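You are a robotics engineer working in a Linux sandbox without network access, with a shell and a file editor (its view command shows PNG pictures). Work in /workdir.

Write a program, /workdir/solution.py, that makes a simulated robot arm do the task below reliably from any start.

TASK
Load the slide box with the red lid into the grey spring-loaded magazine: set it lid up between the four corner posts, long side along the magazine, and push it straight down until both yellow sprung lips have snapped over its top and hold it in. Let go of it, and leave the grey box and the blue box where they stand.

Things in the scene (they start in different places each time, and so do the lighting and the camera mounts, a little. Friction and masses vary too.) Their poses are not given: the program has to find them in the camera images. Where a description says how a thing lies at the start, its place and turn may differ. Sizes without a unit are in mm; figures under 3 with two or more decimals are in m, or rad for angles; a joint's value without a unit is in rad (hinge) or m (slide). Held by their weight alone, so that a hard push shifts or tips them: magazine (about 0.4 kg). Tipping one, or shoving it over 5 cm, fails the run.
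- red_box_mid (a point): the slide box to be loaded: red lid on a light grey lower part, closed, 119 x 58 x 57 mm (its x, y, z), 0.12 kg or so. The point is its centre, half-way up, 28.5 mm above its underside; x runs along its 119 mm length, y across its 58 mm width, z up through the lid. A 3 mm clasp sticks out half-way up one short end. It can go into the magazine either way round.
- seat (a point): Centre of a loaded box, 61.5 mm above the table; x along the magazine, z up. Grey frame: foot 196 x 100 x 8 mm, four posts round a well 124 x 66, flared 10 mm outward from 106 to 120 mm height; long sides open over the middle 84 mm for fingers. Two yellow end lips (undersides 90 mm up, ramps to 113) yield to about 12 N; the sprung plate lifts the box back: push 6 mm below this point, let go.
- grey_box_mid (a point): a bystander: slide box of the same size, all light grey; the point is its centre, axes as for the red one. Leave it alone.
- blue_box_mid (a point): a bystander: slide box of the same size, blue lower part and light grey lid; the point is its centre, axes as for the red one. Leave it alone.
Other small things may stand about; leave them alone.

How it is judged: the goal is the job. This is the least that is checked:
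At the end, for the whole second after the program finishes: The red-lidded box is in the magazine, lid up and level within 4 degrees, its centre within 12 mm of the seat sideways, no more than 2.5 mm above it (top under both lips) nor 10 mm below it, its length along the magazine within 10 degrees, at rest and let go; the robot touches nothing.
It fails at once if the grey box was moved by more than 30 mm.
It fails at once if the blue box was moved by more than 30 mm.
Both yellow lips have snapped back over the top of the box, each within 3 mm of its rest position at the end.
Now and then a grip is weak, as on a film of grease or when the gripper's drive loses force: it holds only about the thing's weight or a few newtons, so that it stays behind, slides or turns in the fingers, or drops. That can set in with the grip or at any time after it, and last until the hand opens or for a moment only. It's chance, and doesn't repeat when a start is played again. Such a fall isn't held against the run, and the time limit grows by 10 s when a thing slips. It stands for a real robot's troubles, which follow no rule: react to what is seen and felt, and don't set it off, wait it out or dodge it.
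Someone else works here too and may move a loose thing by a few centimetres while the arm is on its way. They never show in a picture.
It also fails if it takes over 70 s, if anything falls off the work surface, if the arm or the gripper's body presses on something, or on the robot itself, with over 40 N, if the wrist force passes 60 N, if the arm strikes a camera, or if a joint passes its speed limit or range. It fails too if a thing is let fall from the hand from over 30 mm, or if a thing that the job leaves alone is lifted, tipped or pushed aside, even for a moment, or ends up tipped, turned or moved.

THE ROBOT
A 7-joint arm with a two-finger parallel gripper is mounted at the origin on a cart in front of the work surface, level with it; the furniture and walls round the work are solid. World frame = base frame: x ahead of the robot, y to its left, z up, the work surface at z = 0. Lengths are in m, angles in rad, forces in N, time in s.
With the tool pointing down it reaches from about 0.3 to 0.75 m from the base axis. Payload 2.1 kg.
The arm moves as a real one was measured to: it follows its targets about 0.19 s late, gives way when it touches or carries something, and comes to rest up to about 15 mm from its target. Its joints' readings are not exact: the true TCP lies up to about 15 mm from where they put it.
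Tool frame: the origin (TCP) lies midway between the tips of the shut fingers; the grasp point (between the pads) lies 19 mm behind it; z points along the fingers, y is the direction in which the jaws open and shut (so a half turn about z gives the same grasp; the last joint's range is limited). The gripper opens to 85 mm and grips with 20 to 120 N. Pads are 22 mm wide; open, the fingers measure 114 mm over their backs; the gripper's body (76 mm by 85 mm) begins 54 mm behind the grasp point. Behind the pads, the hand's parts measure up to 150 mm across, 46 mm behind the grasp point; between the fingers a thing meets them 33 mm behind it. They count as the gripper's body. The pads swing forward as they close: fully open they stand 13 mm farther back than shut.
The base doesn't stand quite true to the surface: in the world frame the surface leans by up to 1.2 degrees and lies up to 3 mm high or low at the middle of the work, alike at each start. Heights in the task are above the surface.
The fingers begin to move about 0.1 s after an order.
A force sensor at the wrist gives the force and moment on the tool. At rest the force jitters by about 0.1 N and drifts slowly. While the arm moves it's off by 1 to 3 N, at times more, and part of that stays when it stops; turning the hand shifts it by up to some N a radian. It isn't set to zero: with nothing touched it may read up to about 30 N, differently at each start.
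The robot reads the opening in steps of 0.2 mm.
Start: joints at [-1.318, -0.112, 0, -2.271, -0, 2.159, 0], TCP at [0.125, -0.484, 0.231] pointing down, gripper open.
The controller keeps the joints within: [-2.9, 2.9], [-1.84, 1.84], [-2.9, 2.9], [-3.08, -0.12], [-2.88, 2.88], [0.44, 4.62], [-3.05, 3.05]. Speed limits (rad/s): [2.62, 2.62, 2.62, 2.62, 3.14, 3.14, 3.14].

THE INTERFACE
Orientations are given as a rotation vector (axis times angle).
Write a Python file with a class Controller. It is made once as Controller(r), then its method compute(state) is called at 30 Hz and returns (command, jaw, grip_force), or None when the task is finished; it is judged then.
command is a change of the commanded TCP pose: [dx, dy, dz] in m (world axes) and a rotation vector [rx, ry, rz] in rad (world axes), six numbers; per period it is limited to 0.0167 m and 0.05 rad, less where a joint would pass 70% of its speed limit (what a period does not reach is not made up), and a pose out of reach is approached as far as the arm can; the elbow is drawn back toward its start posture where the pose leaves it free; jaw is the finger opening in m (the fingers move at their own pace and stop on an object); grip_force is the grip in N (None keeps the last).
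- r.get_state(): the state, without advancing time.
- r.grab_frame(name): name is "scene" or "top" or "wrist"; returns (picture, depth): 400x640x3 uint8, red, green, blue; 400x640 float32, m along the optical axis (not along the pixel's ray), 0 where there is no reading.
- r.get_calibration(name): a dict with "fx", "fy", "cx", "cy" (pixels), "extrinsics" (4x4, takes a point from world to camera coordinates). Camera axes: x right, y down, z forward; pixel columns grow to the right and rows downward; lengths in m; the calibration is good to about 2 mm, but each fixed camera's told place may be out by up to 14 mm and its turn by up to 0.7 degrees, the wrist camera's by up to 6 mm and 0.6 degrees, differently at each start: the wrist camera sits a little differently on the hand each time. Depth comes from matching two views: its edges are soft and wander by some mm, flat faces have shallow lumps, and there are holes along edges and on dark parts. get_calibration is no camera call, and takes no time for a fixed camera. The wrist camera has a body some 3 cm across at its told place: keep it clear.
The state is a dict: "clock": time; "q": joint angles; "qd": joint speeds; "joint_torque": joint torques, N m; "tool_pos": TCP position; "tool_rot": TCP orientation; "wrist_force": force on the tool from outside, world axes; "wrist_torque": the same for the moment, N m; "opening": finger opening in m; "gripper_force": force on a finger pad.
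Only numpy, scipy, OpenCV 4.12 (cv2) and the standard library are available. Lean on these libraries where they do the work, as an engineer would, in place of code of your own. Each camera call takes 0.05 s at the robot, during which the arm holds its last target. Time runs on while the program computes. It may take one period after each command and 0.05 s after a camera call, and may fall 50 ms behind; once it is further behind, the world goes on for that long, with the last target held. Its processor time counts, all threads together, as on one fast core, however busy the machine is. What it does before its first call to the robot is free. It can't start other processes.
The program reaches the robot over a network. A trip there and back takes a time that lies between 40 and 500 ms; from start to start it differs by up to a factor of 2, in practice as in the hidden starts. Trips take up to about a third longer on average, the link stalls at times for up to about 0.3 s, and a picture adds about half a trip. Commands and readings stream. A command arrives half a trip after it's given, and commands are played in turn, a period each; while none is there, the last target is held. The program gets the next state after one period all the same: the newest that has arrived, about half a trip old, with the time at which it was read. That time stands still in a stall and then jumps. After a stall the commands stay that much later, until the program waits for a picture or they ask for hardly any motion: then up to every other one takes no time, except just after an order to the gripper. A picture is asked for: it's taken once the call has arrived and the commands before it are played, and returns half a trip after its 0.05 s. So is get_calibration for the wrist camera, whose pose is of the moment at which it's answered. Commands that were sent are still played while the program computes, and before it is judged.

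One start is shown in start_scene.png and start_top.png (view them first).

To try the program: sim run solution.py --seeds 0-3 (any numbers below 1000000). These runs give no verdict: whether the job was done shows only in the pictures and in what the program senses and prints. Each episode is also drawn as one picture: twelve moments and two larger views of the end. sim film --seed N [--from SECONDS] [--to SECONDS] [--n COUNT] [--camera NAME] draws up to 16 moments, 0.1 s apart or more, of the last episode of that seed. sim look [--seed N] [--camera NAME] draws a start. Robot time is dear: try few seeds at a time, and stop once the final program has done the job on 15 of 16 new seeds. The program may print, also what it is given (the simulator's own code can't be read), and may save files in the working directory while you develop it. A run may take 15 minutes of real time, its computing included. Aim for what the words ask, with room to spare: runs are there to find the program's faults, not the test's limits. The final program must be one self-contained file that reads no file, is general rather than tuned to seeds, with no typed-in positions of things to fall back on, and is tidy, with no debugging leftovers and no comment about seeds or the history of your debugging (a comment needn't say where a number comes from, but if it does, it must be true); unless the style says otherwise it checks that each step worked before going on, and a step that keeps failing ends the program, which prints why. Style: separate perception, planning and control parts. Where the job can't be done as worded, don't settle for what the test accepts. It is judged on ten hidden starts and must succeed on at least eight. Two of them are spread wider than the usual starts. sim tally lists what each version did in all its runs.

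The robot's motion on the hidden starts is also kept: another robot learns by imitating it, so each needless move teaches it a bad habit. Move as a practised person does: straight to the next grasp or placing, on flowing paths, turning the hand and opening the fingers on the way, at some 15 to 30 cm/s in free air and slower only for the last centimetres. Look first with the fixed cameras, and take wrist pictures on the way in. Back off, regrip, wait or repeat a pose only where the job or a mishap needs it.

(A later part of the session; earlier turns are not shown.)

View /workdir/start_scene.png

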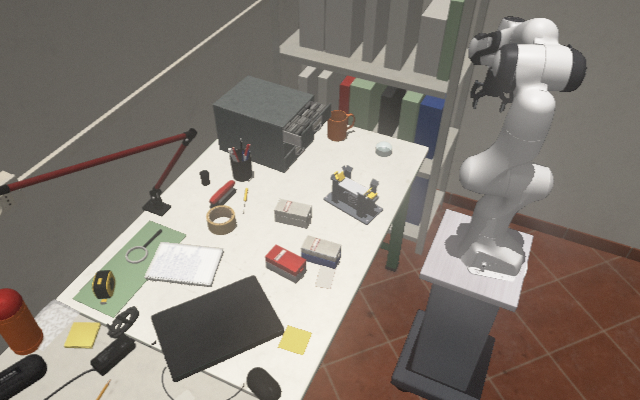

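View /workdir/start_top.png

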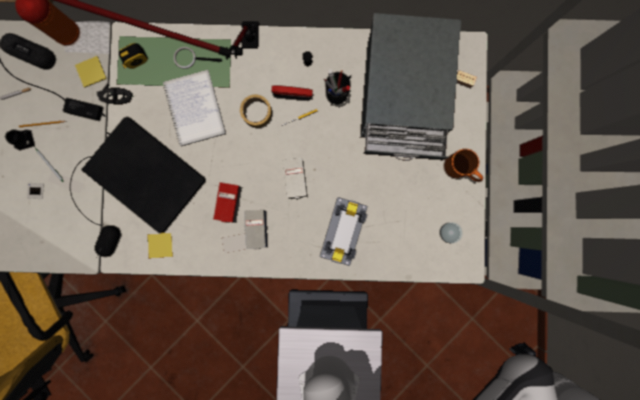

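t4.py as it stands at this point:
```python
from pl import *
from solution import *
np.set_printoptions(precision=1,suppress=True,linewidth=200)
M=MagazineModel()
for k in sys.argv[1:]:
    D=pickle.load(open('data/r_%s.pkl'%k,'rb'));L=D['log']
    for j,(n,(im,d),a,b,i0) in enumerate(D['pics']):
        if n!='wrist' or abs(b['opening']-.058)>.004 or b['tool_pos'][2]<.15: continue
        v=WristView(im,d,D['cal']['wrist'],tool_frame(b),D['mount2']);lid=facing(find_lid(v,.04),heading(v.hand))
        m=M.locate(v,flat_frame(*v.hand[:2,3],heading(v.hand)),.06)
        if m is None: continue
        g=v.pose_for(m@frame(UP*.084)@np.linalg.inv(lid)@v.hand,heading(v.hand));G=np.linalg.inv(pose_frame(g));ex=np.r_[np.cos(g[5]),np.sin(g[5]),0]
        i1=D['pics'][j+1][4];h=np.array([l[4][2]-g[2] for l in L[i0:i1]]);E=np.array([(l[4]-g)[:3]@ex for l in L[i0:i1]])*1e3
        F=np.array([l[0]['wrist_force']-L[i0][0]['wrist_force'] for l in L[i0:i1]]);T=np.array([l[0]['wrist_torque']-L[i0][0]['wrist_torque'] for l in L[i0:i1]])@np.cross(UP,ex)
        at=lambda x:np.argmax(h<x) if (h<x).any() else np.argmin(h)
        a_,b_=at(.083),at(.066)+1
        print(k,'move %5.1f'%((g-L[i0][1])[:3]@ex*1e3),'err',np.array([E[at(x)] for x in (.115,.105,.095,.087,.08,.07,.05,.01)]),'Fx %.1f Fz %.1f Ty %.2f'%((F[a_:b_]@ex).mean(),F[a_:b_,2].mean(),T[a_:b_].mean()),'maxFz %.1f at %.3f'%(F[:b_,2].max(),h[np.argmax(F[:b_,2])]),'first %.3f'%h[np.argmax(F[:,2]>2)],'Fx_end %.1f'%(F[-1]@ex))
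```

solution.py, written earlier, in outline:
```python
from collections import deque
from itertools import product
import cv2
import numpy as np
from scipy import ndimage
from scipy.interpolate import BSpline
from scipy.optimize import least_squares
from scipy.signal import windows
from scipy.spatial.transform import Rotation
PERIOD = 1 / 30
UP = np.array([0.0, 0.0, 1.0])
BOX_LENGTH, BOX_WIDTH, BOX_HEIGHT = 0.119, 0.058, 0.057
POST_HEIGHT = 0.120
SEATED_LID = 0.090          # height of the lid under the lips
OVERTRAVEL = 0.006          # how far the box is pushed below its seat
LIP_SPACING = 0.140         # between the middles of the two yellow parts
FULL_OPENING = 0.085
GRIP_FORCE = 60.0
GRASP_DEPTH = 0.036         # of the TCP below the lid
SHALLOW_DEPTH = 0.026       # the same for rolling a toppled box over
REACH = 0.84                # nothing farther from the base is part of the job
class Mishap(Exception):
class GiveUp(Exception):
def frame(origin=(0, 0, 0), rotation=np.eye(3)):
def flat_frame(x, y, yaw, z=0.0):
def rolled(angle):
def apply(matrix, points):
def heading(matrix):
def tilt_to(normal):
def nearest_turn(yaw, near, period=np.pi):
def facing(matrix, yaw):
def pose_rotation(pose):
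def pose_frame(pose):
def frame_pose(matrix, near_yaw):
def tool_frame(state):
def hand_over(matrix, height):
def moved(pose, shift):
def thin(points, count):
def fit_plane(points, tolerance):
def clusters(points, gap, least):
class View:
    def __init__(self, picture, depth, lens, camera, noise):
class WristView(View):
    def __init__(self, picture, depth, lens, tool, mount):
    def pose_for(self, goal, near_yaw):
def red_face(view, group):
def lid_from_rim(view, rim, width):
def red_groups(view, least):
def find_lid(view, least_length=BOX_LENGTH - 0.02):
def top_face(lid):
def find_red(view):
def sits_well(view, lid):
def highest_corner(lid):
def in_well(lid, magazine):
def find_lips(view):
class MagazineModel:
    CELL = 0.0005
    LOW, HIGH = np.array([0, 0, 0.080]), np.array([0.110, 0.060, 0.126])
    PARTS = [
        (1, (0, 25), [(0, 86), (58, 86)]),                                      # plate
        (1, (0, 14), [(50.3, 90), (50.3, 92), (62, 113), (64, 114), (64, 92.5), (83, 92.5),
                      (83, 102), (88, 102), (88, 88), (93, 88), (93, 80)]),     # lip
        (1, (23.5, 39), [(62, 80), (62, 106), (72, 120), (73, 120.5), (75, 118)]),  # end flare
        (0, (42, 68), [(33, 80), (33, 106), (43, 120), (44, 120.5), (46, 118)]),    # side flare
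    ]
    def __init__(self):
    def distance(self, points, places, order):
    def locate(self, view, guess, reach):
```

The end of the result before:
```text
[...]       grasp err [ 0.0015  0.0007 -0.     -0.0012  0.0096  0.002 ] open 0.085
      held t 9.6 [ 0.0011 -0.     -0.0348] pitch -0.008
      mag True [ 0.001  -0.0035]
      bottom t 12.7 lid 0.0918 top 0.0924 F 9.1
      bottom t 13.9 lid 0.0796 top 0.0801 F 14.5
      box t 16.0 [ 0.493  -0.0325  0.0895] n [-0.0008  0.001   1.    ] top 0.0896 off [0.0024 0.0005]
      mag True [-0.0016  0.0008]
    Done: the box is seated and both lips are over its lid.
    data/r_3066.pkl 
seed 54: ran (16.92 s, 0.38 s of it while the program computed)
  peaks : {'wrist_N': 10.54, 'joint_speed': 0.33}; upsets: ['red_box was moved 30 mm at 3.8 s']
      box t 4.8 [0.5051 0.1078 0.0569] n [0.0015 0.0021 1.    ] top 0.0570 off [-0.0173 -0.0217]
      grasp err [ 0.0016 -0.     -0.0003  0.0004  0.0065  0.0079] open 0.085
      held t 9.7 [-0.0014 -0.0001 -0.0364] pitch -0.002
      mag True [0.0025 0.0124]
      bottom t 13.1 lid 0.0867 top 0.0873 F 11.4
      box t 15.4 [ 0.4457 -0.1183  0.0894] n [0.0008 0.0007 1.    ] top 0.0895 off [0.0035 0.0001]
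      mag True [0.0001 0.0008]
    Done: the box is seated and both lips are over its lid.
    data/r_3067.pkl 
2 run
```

```bash
cd /workdir; cat -n solution.py; awk 'length>100{print FILENAME": "FNR}' solution.py
```

```bash
cd /workdir; cat > off3.py <<'E'
import pickle,glob,time,sys
from solution import *
np.set_printoptions(precision=3,suppress=True,linewidth=200)
rows=[];seen=set();W=[]
for f in sorted(glob.glob('data/r_*.pkl')):
    D=pickle.load(open(f,'rb'));n,(im,d),a,b,i=D['pics'][0];c=D['cal']['top']
    key=round(c['extrinsics'][0,3],6)
    if key in seen: continue
    seen.add(key)
    v=View(im,d,c,np.linalg.inv(c['extrinsics']),.005);lid,m=find_lid(v),find_lips(v)
    pts=v.points[v.yellow&(abs(v.points[:,2]-.1)<.025)];pts=pts[np.hypot(*pts[:,:2].T)<REACH];g=clusters(pts,.01,12);sp=[pts[k,:2].mean(0) for k in g]
    fc=[red_face(v,k) for k in red_groups(v,150)]
    def hs(v,im,d,lid):
        L=apply(np.linalg.inv(lid),v.points);k=(abs(L[:,0])<.052)&(abs(L[:,1])<.024)&(abs(L[:,2])<.005);return v.red[k].mean()
    rows.append([len(g),min(map(len,g)),np.linalg.norm(sp[0]-sp[1]),len(fc),fc[0][1],fc[0][2],hs(v,im,d,lid),*lid[:2,3],*m[:2,3],np.degrees(nearest_turn(heading(m),0))])
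    n,(im,d),a,b,i=D['pics'][1];w=WristView(im,d,D['cal']['wrist'],tool_frame(b),D['mount']);l=find_lid(w);W.append([hs(w,im,d,l),*camera_shift(w,D['mount'])*1e3])
R=np.array(rows);print(len(R));print('spots minpx spacing reds len wid redshare box mag yaw');print(R.min(0));print(R.max(0));W=np.array(W);print(W.min(0),W.max(0),W.mean(0))
E
OMP_NUM_THREADS=1 python3 off3.py; python3 t4.py 2401 2400 2402 2407 2436 2544 2569 2595 2620 2645 2670 2722 2748 2982 3025 3023 3066 3067
```

```text
     1	"""Load the red-lidded slide box into the spring-loaded magazine.
     2	
     3	The top camera gives the rough layout and a map of obstacles. One wrist picture above the
     4	box fixes the grasp, one above the magazine shows the held box and the magazine together,
     5	and a last one shows whether the lips have snapped over the lid.
     6	
     7	Lengths are in m. A frame is a 4x4 matrix. A pose of the hand is the vector
     8	[x, y, z, tilt about x, tilt about y, yaw], with the yaw not wrapped.
     9	"""
    10	from collections import deque
    11	from itertools import product
    12	
    13	import cv2
    14	import numpy as np
    15	from scipy import ndimage
    16	from scipy.interpolate import BSpline
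    17	from scipy.optimize import least_squares
    18	from scipy.signal import windows
    19	from scipy.spatial.transform import Rotation
    20	
    21	PERIOD = 1 / 30
    22	UP = np.array([0.0, 0.0, 1.0])
    23	
    24	BOX_LENGTH, BOX_WIDTH, BOX_HEIGHT = 0.119, 0.058, 0.057
    25	POST_HEIGHT = 0.120
    26	SEATED_LID = 0.090          # height of the lid under the lips
    27	OVERTRAVEL = 0.006          # how far the box is pushed below its seat
    28	LIP_SPACING = 0.140         # between the middles of the two yellow parts
    29	
    30	FULL_OPENING = 0.085
    31	GRIP_FORCE = 60.0
    32	GRASP_DEPTH = 0.036         # of the TCP below the lid
    33	SHALLOW_DEPTH = 0.026       # the same for rolling a toppled box over
    34	REACH = 0.84                # nothing farther from the base is part of the job
    35	
    36	
    37	class Mishap(Exception):
    38	    """A step did not work; the hand is empty and the job can be tried again."""
    39	
    40	
    41	class GiveUp(Exception):
    42	    """The job cannot be finished."""
    43	
    44	
    45	# ------------------------------------------------------------------------------ geometry
    46	
    47	def frame(origin=(0, 0, 0), rotation=np.eye(3)):
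    48	    matrix = np.eye(4)
    49	    matrix[:3, :3], matrix[:3, 3] = rotation, origin
    50	    return matrix
    51	
    52	
    53	def flat_frame(x, y, yaw, z=0.0):
    54	    return frame((x, y, z), Rotation.from_euler("z", yaw).as_matrix())
    55	
    56	
    57	def rolled(angle):
    58	    return frame(rotation=Rotation.from_euler("x", angle).as_matrix())
    59	
    60	
    61	def apply(matrix, points):
    62	    return points @ matrix[:3, :3].T + matrix[:3, 3]
    63	
    64	
    65	def heading(matrix):
    66	    return np.arctan2(matrix[1, 0], matrix[0, 0])
    67	
    68	
    69	def tilt_to(normal):
    70	    """The smallest rotation that takes the vertical to the normal."""
    71	    axis = np.cross(UP, normal)
    72	    sine = np.linalg.norm(axis)
    73	    return Rotation.from_rotvec(axis * np.arctan2(sine, normal[2]) / max(sine, 1e-12))
    74	
    75	
    76	def nearest_turn(yaw, near, period=np.pi):
    77	    return yaw + period * np.round((near - yaw) / period)
    78	
    79	
    80	def facing(matrix, yaw):
    81	    """The frame or its half turn about z, whichever heads more like the yaw."""
    82	    return matrix if np.cos(heading(matrix) - yaw) >= 0 else matrix @ flat_frame(0, 0, np.pi)
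    83	
    84	
    85	def pose_rotation(pose):
    86	    tilt = Rotation.from_rotvec(pose[..., 3:] * [1, 1, 0])
    87	    return tilt * Rotation.from_rotvec(pose[..., 3:] * UP) * Rotation.from_rotvec([np.pi, 0, 0])
    88	
    89	
    90	def pose_frame(pose):
    91	    return frame(pose[:3], pose_rotation(pose).as_matrix())
    92	
    93	
    94	def frame_pose(matrix, near_yaw):
    95	    tilt = tilt_to(-matrix[:3, 2])
    96	    yaw = heading(tilt.inv().as_matrix() @ matrix[:3, :3])
    97	    return np.r_[matrix[:3, 3], tilt.as_rotvec()[:2], nearest_turn(yaw, near_yaw, 2 * np.pi)]
    98	
    99	
   100	def tool_frame(state):
   101	    return frame(state["tool_pos"], Rotation.from_rotvec(state["tool_rot"]).as_matrix())
   102	
   103	
   104	def hand_over(matrix, height):
   105	    """The frame of a hand that points down at the given frame from the given height."""
   106	    return matrix @ frame(UP * height) @ rolled(np.pi)
   107	
   108	
   109	def moved(pose, shift):
   110	    return pose + np.r_[shift, 0, 0, 0]
   111	
   112	
   113	# ---------------------------------------------------------------------------- perception
   114	
   115	def thin(points, count):
   116	    return points[::max(1, len(points) // count)]
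   117	
   118	
   119	def fit_plane(points, tolerance):
   120	    """A point on the dominant plane and its upward normal."""
   121	    points = thin(points, 1500)
   122	    a, b, c = points[np.random.default_rng(0).integers(len(points), size=(3, 80))]
   123	    normals = np.cross(b - a, c - a)
   124	    areas = np.linalg.norm(normals, axis=1)
   125	    gaps = np.abs(points @ normals.T - np.sum(a * normals, axis=1))
   126	    inliers = gaps < tolerance * areas
   127	    inliers = inliers[:, np.argmax(inliers.sum(axis=0))]
   128	    for _ in range(3):
   129	        centre = points[inliers].mean(axis=0)
   130	        normal = np.linalg.eigh(np.cov(points[inliers].T))[1][:, 0]
   131	        inliers = np.abs((points - centre) @ normal) < tolerance
   132	    return centre, normal if normal[2] > 0 else -normal
   133	
   134	
   135	def clusters(points, gap, least):
   136	    """Index arrays of the groups of points that lie more than the gap apart in plan."""
   137	    if len(points) < least:
   138	        return []
   139	    cells = tuple(((points[:, :2] - points[:, :2].min(axis=0)) / gap).astype(int).T)
   140	    grid = np.zeros((cells[0].max() + 1, cells[1].max() + 1), bool)
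   141	    grid[cells] = True
   142	    labels = ndimage.label(grid, np.ones((3, 3)))[0][cells]
   143	    return [np.flatnonzero(labels == k) for k in np.flatnonzero(np.bincount(labels) >= least)]
   144	
   145	
   146	class View:
   147	    """A picture as coloured points in the frame of the work surface (z is the height)."""
   148	
   149	    def __init__(self, picture, depth, lens, camera, noise):
   150	        self.noise = noise
   151	        rows, columns = np.indices(depth.shape, np.float32)
   152	        known = depth > 0
   153	        kernel = np.ones((3, 3), np.uint8)
   154	        step = cv2.dilate(depth, kernel) - cv2.erode(np.where(known, depth, np.float32(9)), kernel)
   155	        known &= step < 3 * noise + 8 * depth / lens["fx"]      # drops the smear along edges
   156	        rays = np.c_[(columns[known] - lens["cx"]) / lens["fx"],
   157	                     (rows[known] - lens["cy"]) / lens["fy"], np.ones(known.sum())]
   158	        self.in_camera = rays * depth[known][:, None]
   159	        self.at_top_edge = rows[known] < 4
   160	
   161	        sample = apply(camera, thin(self.in_camera, 6000))
   162	        low = sample[(np.abs(sample[:, 2]) < 0.04) & (sample[:, 0] > 0.25)]
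   163	        if len(low) < 100:
   164	            raise GiveUp("the work surface is not in the picture")
   165	        centre, normal = fit_plane(low, noise)
   166	        surface = frame(centre, tilt_to(normal).as_matrix()) @ frame(-centre * [1, 1, 0])
   167	        self.camera = np.linalg.inv(surface) @ camera
   168	        self.points = apply(self.camera, self.in_camera)
   169	
   170	        hue, saturation, value = cv2.cvtColor(picture, cv2.COLOR_RGB2HSV)[known].T
   171	        self.red = ((hue < 7) | (hue > 170)) & (saturation > 110) & (value > 35)
   172	        self.yellow = (hue > 17) & (hue < 36) & (saturation > 100) & (value > 50)
   173	
   174	
   175	class WristView(View):
   176	    """A view that also knows where the hand was, as seen and as the joints read it."""
   177	
   178	    def __init__(self, picture, depth, lens, tool, mount):
   179	        super().__init__(picture, depth, lens, tool @ mount, noise=0.0018)
   180	        self.tool = tool
   181	        self.hand = self.camera @ np.linalg.inv(mount)
   182	
   183	    def pose_for(self, goal, near_yaw):
   184	        """The arm's pose that brings the hand to a frame of this view.
   185	
   186	        Joint errors tilt the hand more than they tilt its travel, so the step is not rotated.
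   187	        """
   188	        rotation = self.tool[:3, :3] @ self.hand[:3, :3].T @ goal[:3, :3]
   189	        return frame_pose(frame(self.tool[:3, 3] + goal[:3, 3] - self.hand[:3, 3], rotation),
   190	                          near_yaw)
   191	
   192	
   193	def red_face(view, group):
   194	    """The largest flat face in a group of red points: its frame, length and width, or None.
   195	
   196	    The frame's z axis faces the camera. If the face is shorter than the box, its end nearer
   197	    the bottom of the picture is taken to be hidden by the hand.
   198	    """
   199	    centre, normal = fit_plane(view.points[group], view.noise)
   200	    normal *= np.sign(normal @ (view.camera[:3, 3] - centre))
   201	    plane = frame(centre, tilt_to(normal).as_matrix())
   202	    local = apply(np.linalg.inv(plane), view.points[group])
   203	    on_face = np.abs(local[:, 2]) < 1.5 * view.noise
   204	    _, size, angle = cv2.minAreaRect(local[on_face, :2].astype(np.float32))
   205	    picture_down = np.arctan2(*(view.camera[:3, 1] @ plane[:3, :2])[::-1])
   206	    yaw = nearest_turn(np.radians(angle) + (np.pi / 2 if size[0] < size[1] else 0), picture_down,
   207	                       np.pi if max(size) > BOX_WIDTH + 0.012 else np.pi / 2)
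   208	    local = apply(flat_frame(0, 0, -yaw), local[on_face])
   209	    low, high = np.percentile(local[:, :2], [0.3, 99.7], axis=0)
   210	    (length, width), (x, y) = high - low, (low + high) / 2
   211	    if length < BOX_LENGTH - 0.005:
   212	        if view.at_top_edge[group][on_face].any():
   213	            return None
   214	        x = low[0] + BOX_LENGTH / 2
   215	    return plane @ flat_frame(0, 0, yaw) @ frame((x, y, 0)), length, width
   216	
   217	
   218	def lid_from_rim(view, rim, width):
   219	    """The lid's frame from its long rim, which the grey lower part adjoins on one side."""
   220	    x, y, z = apply(np.linalg.inv(rim), view.points).T
   221	    flush = (np.abs(x) < 0.05) & (np.abs(z) < 1.5 * view.noise)
   222	    on_rim = np.sum(flush & (np.abs(y) < width / 2))
   223	    for side in (-1, 1):
   224	        if np.sum(flush & (np.abs(side * y + width / 2 + 0.017) < 0.014)) > 0.5 * on_rim:
   225	            return rim @ frame((0, side * width / 2, -BOX_WIDTH / 2)) @ rolled(-side * np.pi / 2)
   226	    return None
   227	
   228	
   229	def red_groups(view, least):
   230	    """Index arrays of the red things on or just above the work surface."""
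   231	    x, y, z = view.points.T
   232	    red = np.flatnonzero(view.red & (z > 0.003) & (z < 0.4) & (np.hypot(x, y) < REACH))
   233	    return [red[group] for group in clusters(view.points[red], 0.012, least)]
   234	
   235	
   236	def find_lid(view, least_length=BOX_LENGTH - 0.02):
   237	    """The frame of the middle of the red lid's top, however the box lies, or None."""
   238	    faces = [face for face in (red_face(view, group) for group in red_groups(view, 150))
   239	             if face and least_length < face[1] < BOX_LENGTH + 0.015]
   240	    if not faces:
   241	        return None
   242	    face, _, width = min(faces, key=lambda found: abs(found[2] - BOX_WIDTH))
   243	    if abs(width - BOX_WIDTH) < 0.010:
   244	        return face
   245	    return lid_from_rim(view, face, width) if 0.012 < width < BOX_HEIGHT / 2 + 0.005 else None
   246	
   247	
   248	def top_face(lid):
   249	    """The box's uppermost long face. If that is a side, its y axis points to the lid."""
   250	    centre = lid @ frame(-UP * BOX_HEIGHT / 2)
   251	    face = max((centre @ rolled(k * np.pi / 2) @ frame(UP * BOX_HEIGHT / 2) for k in range(4)),
   252	               key=lambda option: option[2, 2])
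   253	    return face @ flat_frame(0, 0, np.pi) if face[:3, 1] @ lid[:3, 2] < -0.5 else face
   254	
   255	
   256	def find_red(view):
   257	    """Where the largest red thing lies, even if it is only partly seen, or None."""
   258	    groups = red_groups(view, 60)
   259	    return view.points[max(groups, key=len), :2].mean(axis=0) if groups else None
   260	
   261	
   262	def sits_well(view, lid):
   263	    """Whether the held box is central, deep and straight enough to be pushed home."""
   264	    hand = np.linalg.inv(lid) @ view.hand
   265	    body = apply(hand, np.array([0, 0, -0.073]))
   266	    return abs(body[0]) < 0.018 and hand[2, 3] < -0.016 and hand[2, 2] < -0.985
   267	
   268	
   269	def highest_corner(lid):
   270	    return lid[2, 3] + np.abs(lid[2, :2]) @ [BOX_LENGTH / 2, BOX_WIDTH / 2]
   271	
   272	
   273	def in_well(lid, magazine):
   274	    """Whether the box stands lid up between the four posts, sunk past the lips' ramps."""
   275	    offset = np.linalg.inv(magazine) @ lid
   276	    return (np.linalg.norm(offset[:2, 3]) < 0.02 and offset[2, 2] > 0.9
   277	            and offset[2, 3] < SEATED_LID + BOX_HEIGHT + 0.005)
   278	
   279	
   280	def find_lips(view):
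   281	    """The magazine's rough frame from its two yellow lips, or None."""
   282	    points = view.points[view.yellow & (np.abs(view.points[:, 2] - 0.1) < 0.025)]
   283	    points = points[np.hypot(*points[:, :2].T) < REACH]
   284	    spots = [points[group, :2].mean(axis=0) for group in clusters(points, 0.01, 12)]
   285	    pairs = [(abs(np.linalg.norm(a - b) - LIP_SPACING), a, b) for a, b in product(spots, spots)]
   286	    misfit, a, b = min(pairs, key=lambda pair: pair[0], default=(1, None, None))
   287	    return flat_frame(*(a + b) / 2, np.arctan2(*(a - b)[::-1])) if misfit < 0.022 else None
   288	
   289	
   290	class MagazineModel:
   291	    """The distance to the magazine's upper parts, as a grid over one of its quarters."""
   292	
   293	    CELL = 0.0005
   294	    LOW, HIGH = np.array([0, 0, 0.080]), np.array([0.110, 0.060, 0.126])
   295	    # Outlines in mm, each swept along the remaining axis: (that axis, its span, outline).
   296	    PARTS = [
   297	        (1, (0, 25), [(0, 86), (58, 86)]),                                      # plate
   298	        (1, (0, 14), [(50.3, 90), (50.3, 92), (62, 113), (64, 114), (64, 92.5), (83, 92.5),
   299	                      (83, 102), (88, 102), (88, 88), (93, 88), (93, 80)]),     # lip
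   300	        (1, (23.5, 39), [(62, 80), (62, 106), (72, 120), (73, 120.5), (75, 118)]),  # end flare
   301	        (0, (42, 68), [(33, 80), (33, 106), (43, 120), (44, 120.5), (46, 118)]),    # side flare
   302	    ]
   303	
   304	    def __init__(self):
   305	        empty = np.ones(np.round((self.HIGH - self.LOW) / self.CELL).astype(int) + 1, bool)
   306	        for axis, span, outline in self.PARTS:
   307	            line = np.vstack([np.linspace(a, b, 300) for a, b in zip(outline, outline[1:])])
   308	            for offset in np.arange(span[0], span[1] + 0.1, 0.5):
   309	                points = np.insert(line, axis, offset, axis=1) / 1000
< truncated lines 310-710 >
...   return self.gripping_firmly
   711	
   712	    def release(self, opening):
   713	        """Take the load off the arm while the fingers open, so that it does not spring down."""
   714	        relaxed = self.pose.copy()
   715	        if self.resistance > 4:
   716	            relaxed[2] = max(relaxed[2], self.measured[2] + 0.002)
   717	        path = timed([self.pose, relaxed], 0.15, blend=0.15)
   718	        yield from self.follow(path[:3])
   719	        self.jaw = opening
   720	        yield from self.follow(path[3:])
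   721	        if not (yield from self.hold(3.0, lambda: self.state["opening"] > BOX_WIDTH + 0.004)):
   722	            raise GiveUp("the fingers do not open")
   723	
   724	
   725	class Controller:
   726	    """Runs the job as a coroutine that yields one command per period."""
   727	
   728	    ATTEMPTS = 6
   729	    CLOSE_LOOK, WIDE_LOOK = 0.068, 0.17     # heights of the TCP above the box
   730	    GIVE = 0.019                            # how far the arm yields to the magazine's springs
   731	    ROLL = np.radians(56)                   # far enough for the box to tip on by itself
   732	
   733	    def __init__(self, robot):
   734	        self.eyes = Perception(robot)
   735	        self.robot = robot
   736	        self.arm = Arm(robot.get_state())
   737	        self.planner = None
   738	        self.magazine = None        # best guess at the magazine's frame
   739	        self.box = None             # best guess at the frame of the box's top
   740	        self.viewpoint = None       # from where the box is to be looked at next
   741	        self.grasp = None           # the pose and the opening with which the box was taken
   742	        self.job = self.run()
   743	
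   744	    def compute(self, state):
   745	        self.arm.sense(state)
   746	        command = next(self.job, None)
   747	        return None if command is None else (command, self.arm.jaw, GRIP_FORCE)
   748	
   749	    def run(self):
   750	        try:
   751	            self.survey()
   752	            view, lid = yield from self.sight_box()
   753	            # The top camera errs much alike everywhere, but the box may also have been moved.
   754	            error = np.clip(0.6 * (lid - self.box)[:2, 3], -0.015, 0.015)
   755	            self.magazine[:2, 3] += error
   756	            self.planner.corner += error
   757	            for _ in range(self.ATTEMPTS):
   758	                try:
   759	                    yield from self.handle(view, lid)
   760	                except Mishap as reason:
   761	                    print(f"Trying again: {reason}.")
   762	                view, lid = yield from self.sight_box()
   763	                self.sight_magazine(view)
   764	                if in_well(lid, self.magazine) and lips_hold(view, self.magazine, lid):
   765	                    print("Done: the box is seated and both lips are over its lid.")
   766	                    return
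   767	            raise GiveUp(f"the box is not seated after {self.ATTEMPTS} attempts")
   768	        except GiveUp as reason:
   769	            print(f"Stopped: {reason}.")
   770	
   771	    # Looking
   772	
   773	    def survey(self):
   774	        for _ in range(3):
   775	            view = self.eyes.from_above()
   776	            self.box, self.magazine = find_lid(view), find_lips(view)
   777	            if self.box is not None and self.magazine is not None:
   778	                self.planner = Planner(view, self.box)
   779	                yaw, _ = self.planner.choose_turns(self.arm.pose, self.box, self.magazine)
   780	                self.viewpoint = self.planner.box_viewpoint(self.box, yaw, self.CLOSE_LOOK)
   781	                return
   782	        raise GiveUp("the top camera does not show both the red box and the magazine")
   783	
   784	    def look(self, under_load=False):
   785	        yield from self.arm.hold(0.1 if under_load else 0.23)
   786	        view = self.eyes.from_wrist()
   787	        self.arm.lifts.clear()
   788	        self.arm.sense(self.robot.get_state())
   789	        if not under_load:
   790	            self.arm.resync()
   791	        return view
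   792	
   793	    def sight_box(self):
   794	        """Go and look at the box, from farther off if it is not where it was expected."""
   795	        arm, planner = self.arm, self.planner
   796	        for search in range(4):
   797	            yield from arm.travel(planner.transit(arm.pose, self.viewpoint, HAND, lift=0.12))
   798	            view = yield from self.look()
   799	            lid = find_lid(view)
   800	            if lid is not None:
   801	                return view, lid
   802	            red = find_red(view)
   803	            if red is None:
   804	                red = find_red(self.eyes.from_above())
   805	            if red is not None:
   806	                self.box = flat_frame(*red, 0, BOX_HEIGHT)
   807	            self.viewpoint = planner.box_viewpoint(self.box, arm.pose[5],
   808	                                                   self.WIDE_LOOK + 0.03 * search)
   809	        raise GiveUp("the red box cannot be found")
   810	
   811	    def sight_magazine(self, view):
   812	        magazine = self.eyes.model.locate(view, self.magazine, reach=0.06)
   813	        if magazine is not None:
   814	            self.magazine = magazine
   815	        return magazine is not None
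   816	
   817	    def look_at_held_box(self, under_load=False):
   818	        view = yield from self.look(under_load)
   819	        self.check_grip()
   820	        lid = find_lid(view, least_length=0.04)
   821	        return view, None if lid is None else facing(lid, self.arm.pose[5])
   822	
   823	    # Handling
   824	
   825	    def handle(self, view, lid):
   826	        """Take the box as it lies and bring it as far toward its seat as that grip allows."""
   827	        self.box = face = top_face(lid)
   828	        if face[2, 2] < 0.7:
   829	            raise GiveUp("the box stands on its end")
   830	        lid_up = face[:3, 2] @ lid[:3, 2] > 0.5
   831	        yaw, load_yaw = self.planner.choose_turns(self.arm.pose, face, self.magazine, turn_cost=3)
   832	        hand_on_face = yield from self.pick(view, face, yaw,
   833	                                            GRASP_DEPTH if lid_up else SHALLOW_DEPTH)
   834	        if not lid_up:
   835	            yield from self.set_down(hand_on_face, self.ROLL)
   836	            raise Mishap("the box had toppled and has been rolled over")
   837	        if not in_well(lid, self.magazine):
   838	            if abs(hand_on_face[0, 3]) > 0.014:
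   839	                yield from self.set_down(hand_on_face)
   840	                raise Mishap("the box was hemmed in and has been moved into the open")
   841	            yield from self.carry_and_insert(hand_on_face, load_yaw)
   842	        yield from self.press_home()
   843	        yield from self.arm.release(FULL_OPENING)
   844	        x, y, z, _, _, yaw = self.arm.pose
   845	        self.box = self.magazine @ frame(UP * SEATED_LID)
   846	        self.viewpoint = np.array([x, y, max(z + 0.09, SEATED_LID + 0.08), 0, 0, yaw])
   847	
   848	    def pick(self, view, face, yaw, depth):
   849	        """Grip the box by its top face; returns the hand's frame in the frame of that face."""
   850	        arm, planner = self.arm, self.planner
   851	        self.viewpoint = planner.box_viewpoint(face, yaw, self.CLOSE_LOOK)
   852	        if abs(yaw - arm.pose[5]) > 0.7 or np.linalg.norm((face - view.hand)[:2, 3]) > 0.09:
   853	            raise Mishap("the box needs a closer look")
   854	        ahead = facing(face, yaw)
   855	        # A grip a little behind the middle lets the camera see down past the box's end.
   856	        preferred = np.clip(self.eyes.mount[0, 3] + BOX_LENGTH / 2 + 0.014, 0, 0.008)
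   857	        grip = ((0, FULL_OPENING) if in_well(face, self.magazine)
   858	                else planner.grip(view, ahead, depth, preferred))
   859	        if grip is None:
   860	            raise GiveUp("there is no room for the fingers beside the box")
   861	        behind, opening = grip
   862	        hand = hand_over(ahead @ frame((-behind, 0, 0)), -depth)
   863	        self.grasp = view.pose_for(hand, yaw), opening
   864	        arm.jaw = opening
   865	        if not (yield from arm.descend(planner.descent(arm.pose, self.grasp[0]),
   866	                                       lambda: arm.resistance > 8,
   867	                                       steer_within=0.055, reaching_lead=0.005)):
   868	            raise Mishap("the fingers met something on the way down")
   869	        yield from self.take_hold()
   870	        return np.linalg.inv(face) @ hand
   871	
   872	    def take_hold(self):
   873	        if not (yield from self.arm.close()):
   874	            yield from self.arm.release(self.grasp[1])
   875	            raise Mishap("the fingers did not get a firm grip")
   876	
   877	    def check_grip(self):
   878	        """If the box has left the fingers, prepare to look for it where it must lie."""
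   879	        arm = self.arm
   880	        if arm.holding:
   881	            return
   882	        arm.jaw = FULL_OPENING
   883	        here = arm.last_held
   884	        stayed_behind = np.linalg.norm((here - self.grasp[0])[:3]) < 0.07
   885	        if not stayed_behind:
   886	            self.box = flat_frame(*here[:2], here[5], BOX_HEIGHT)
   887	            self.viewpoint = self.planner.box_viewpoint(self.box, here[5], self.WIDE_LOOK)
   888	        raise Mishap("the box slipped out of the fingers")
   889	
   890	    def carry(self, goal):
   891	        """Carry the box to the goal. A grip that goes weak at lift-off is taken anew."""
   892	        arm = self.arm
   893	        grasp, opening = self.grasp
   894	        for regrips_left in (2, 1, 0):
   895	            def failing():
   896	                lifting_off = np.linalg.norm((arm.pose - grasp)[:3]) < 0.015
   897	                return not (arm.gripping_firmly if lifting_off and regrips_left else arm.holding)
   898	            arrived = yield from arm.travel(
   899	                self.planner.transit(arm.pose, goal, HAND_WITH_BOX, lift=0.095), failing)
   900	            self.check_grip()
   901	            if arrived:
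   902	                return
   903	            print("The grip is weak: taking it anew.")
   904	            yield from arm.follow(timed([arm.pose, grasp], NEAR_SPEED, blend=0.2))
   905	            yield from arm.release(min(opening, BOX_WIDTH + 0.012))
   906	            yield from self.take_hold()
   907	
   908	    def carry_and_insert(self, hand_on_lid, yaw):
   909	        """Bring the box above the magazine, line it up by sight and push it in."""
   910	        vantages = [(0, 0), (0.04, 0.035), (0.04, -0.035)]      # rise and shift ahead
   911	        for _ in range(4):
   912	            yield from self.carry(self.planner.magazine_viewpoint(self.magazine, yaw, *vantages[0]))
   913	            view, lid = yield from self.look_at_held_box()
   914	            if lid is None:
   915	                break
   916	            hand_on_lid = np.linalg.inv(lid) @ view.hand
   917	            if not sits_well(view, lid):
   918	                break
   919	            if not self.sight_magazine(view):
   920	                vantages.append(vantages.pop(0))
   921	            elif (yield from self.insert(self.seated_pose(view, lid, facing(self.magazine, yaw)))):
   922	                return
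   923	            else:
   924	                print("The box caught on the magazine's rim: lining it up again.")
   925	                vantages = [(0, 0), (0.04, 0.035), (0.04, -0.035)]
   926	        yield from self.set_down(hand_on_lid)
   927	        raise Mishap("the box could not be lined up with this grip and has been set down")
   928	
   929	    def seated_pose(self, view, lid, magazine):
   930	        """The arm's pose with the held box pushed home."""
   931	        home = magazine @ frame(UP * (SEATED_LID - OVERTRAVEL))
   932	        return view.pose_for(home @ np.linalg.inv(lid) @ view.hand, self.arm.pose[5])
   933	
   934	    def insert(self, seated):
   935	        """Lower the box between the posts and push; returns False if it caught on the rim."""
   936	        arm = self.arm
   937	
   938	        def at_rim():
   939	            return arm.measured[2] - seated[2] > 0.072
   940	
   941	        def stop():
   942	            return (arm.resistance > 12 or not arm.holding) if at_rim() else self.must_ease_off()
   943	
   944	        arrived = yield from arm.descend(
   945	            self.planner.insertion(arm.pose, moved(seated, -UP * self.GIVE)), stop,
   946	            steer_within=0.1 + self.GIVE)
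   947	        self.check_grip()
   948	        return arrived or not at_rim()
   949	
   950	    def must_ease_off(self):
   951	        """Pushing on with a weak grip would wedge the box between the knuckles."""
   952	        return self.arm.resistance > 24 or not self.arm.gripping_firmly
   953	
   954	    def press_home(self):
   955	        """Check that the lid is below the lips, and push on while it is not."""
   956	        arm = self.arm
   957	        for _ in range(3):
   958	            if self.must_ease_off():
   959	                return
   960	            view, lid = yield from self.look_at_held_box(under_load=True)
   961	            if lid is None or highest_corner(lid) < SEATED_LID - 0.001:
   962	                return
   963	            end = self.seated_pose(view, lid, flat_frame(*lid[:2, 3], heading(lid)))
   964	            end[2] = min(end[2] - self.GIVE, arm.pose[2] - 0.006)
   965	            yield from arm.follow(timed([arm.pose, end], PUSH_SPEED), self.must_ease_off)
   966	
   967	    def set_down(self, hand_on_face, roll=0.0):
   968	        """Put the box on a bare patch; if rolled, on an edge from which it tips onward."""
   969	        arm, planner = self.arm, self.planner
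   970	        place, box = planner.free_place(arm.pose, hand_on_face, roll)
   971	        yield from self.carry(moved(place, UP * 0.09))
   972	        yield from arm.hold(0.3)
   973	        path = timed([arm.pose, moved(place, UP * 0.025), moved(place, -UP * 0.008)],
   974	                     np.array([NEAR_SPEED, 0.03]))
   975	        yield from arm.descend(
   976	            path, lambda: arm.resistance > (5 if arm.measured[2] < place[2] + 0.02 else 10))
   977	        yield from arm.hold(0.3)
   978	        yield from arm.release(BOX_WIDTH + 0.010)
   979	        withdrawn = moved(arm.pose, -pose_frame(arm.pose)[:3, 2] * 0.06)
   980	        yield from arm.travel(timed([arm.pose, withdrawn], NEAR_SPEED))
   981	        arm.jaw = FULL_OPENING
   982	        self.box = box
   983	        yaw, _ = planner.choose_turns(arm.pose, box, self.magazine)
   984	        self.viewpoint = planner.box_viewpoint(box, yaw, self.CLOSE_LOOK + 0.03)
```

```text
2401 move  -6.7 err [0.1 0.4 0.5 0.5 1.1 3.2 2.2 1.5] Fx -0.1 Fz 3.8 Ty 0.06 maxFz 5.9 at 0.065 first 0.077 Fx_end 1.7
2400 move -10.5 err [ 0.8  0.7  0.6  0.6  1.2  2.2  1.4 -0.1] Fx -0.4 Fz 4.0 Ty 0.16 maxFz 5.4 at 0.066 first 0.082 Fx_end 0.9
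2402 move -15.5 err [0.4 0.1 0.3 0.3 0.4 3.4 2.  1.5] Fx -0.6 Fz 3.9 Ty 0.14 maxFz 6.6 at 0.066 first 0.076 Fx_end 0.7
2407 move  -8.8 err [0.9 0.7 0.7 0.6 0.6 2.9 1.9 1.6] Fx -0.3 Fz 3.5 Ty 0.14 maxFz 5.7 at 0.066 first 0.076 Fx_end 0.2
2436 move -17.7 err [1.9 1.  1.  1.  1.2 3.1 1.7 1.5] Fx -0.2 Fz 2.9 Ty 0.10 maxFz 5.0 at 0.067 first 0.075 Fx_end -0.2
2544 move  -5.0 err [-0.4  0.   0.2  0.3  0.7  3.6  2.7  2.3] Fx -0.2 Fz 3.8 Ty 0.06 maxFz 6.2 at 0.067 first 0.077 Fx_end 0.8
2569 move -32.8 err [38.6 41.1 42.8 42.7 41.9 40.7 42.1 44. ] Fx 0.0 Fz 0.3 Ty -0.01 maxFz 1.3 at 0.117 first -0.027 Fx_end -0.3
2569 move  -9.7 err [-0.  -0.2 -0.1 -0.2 -0.2  2.2  1.7  1.3] Fx -0.2 Fz 4.0 Ty 0.06 maxFz 5.6 at 0.065 first 0.077 Fx_end 1.0
Traceback (most recent call last):
ValueError: not enough values to unpack (expected 2, got 0)

During handling of the above exception, another exception occurred:

Traceback (most recent call last):
  File "/workdir/off3.py", line 16, in <module>
    n,(im,d),a,b,i=D['pics'][1];w=WristView(im,d,D['cal']['wrist'],tool_frame(b),D['mount']);l=find_lid(w);W.append([hs(w,im,d,l),*camera_shift(w,D['mount'])*1e3])
                                                                                                                     ~~^^^^^^^^^^
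  File "/workdir/off3.py", line 14, in hs
    L=apply(np.linalg.inv(lid),v.points);k=(abs(L[:,0])<.052)&(abs(L[:,1])<.024)&(abs(L[:,2])<.005);return v.red[k].mean()
            ~~~~~~~~~~~~~^^^^^
numpy.linalg.LinAlgError: 0-dimensional array given. Array must be at least two-dimensional
Traceback (most recent call last):
  File "/workdir/t4.py", line 9, in <module>
    v=WristView(im,d,D['cal']['wrist'],tool_frame(b),D['mount2']);lid=facing(find_lid(v,.04),heading(v.hand))
                                                                      ~~~~~~^^^^^^^^^^^^^^^^^^^^^^^^^^^^^^^^^
  File "/workdir/solution.py", line 82, in facing
    return matrix if np.cos(heading(matrix) - yaw) >= 0 else matrix @ flat_frame(0, 0, np.pi)
                            ~~~~~~~^^^^^^^^
  File "/workdir/solution.py", line 66, in heading
    return np.arctan2(matrix[1, 0], matrix[0, 0])
                      ~~~~~~^^^^^^
TypeError: 'NoneType' object is not subscriptable
```

```bash
cd /workdir; sed -i "s/;l=find_lid(w);W.append/;l=find_lid(w)\n    if l is None: print('NONE',f,[red_face(w,k) and red_face(w,k)[1:] for k in red_groups(w,150)]);cv2.imwrite('pics\/a.png',im[...,::-1]);continue\n    W.append/" off3.py; OMP_NUM_THREADS=1 python3 off3.py
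```

View /workdir/pics/a.png

```text
NONE data/r_1533.pkl [None]
46
spots minpx spacing reds len wid redshare box mag yaw
[  2.     90.      0.137   1.      0.106   0.051   0.826   0.372  -0.049   0.412  -0.275 -28.177]
[  2.    121.      0.141   1.      0.113   0.057   0.885   0.707   0.366   0.601   0.007  26.825]
[ 0.855 -3.77  -5.423 -4.51 ] [0.883 6.108 4.012 4.316] [ 0.868  1.064 -0.639 -0.051]
```

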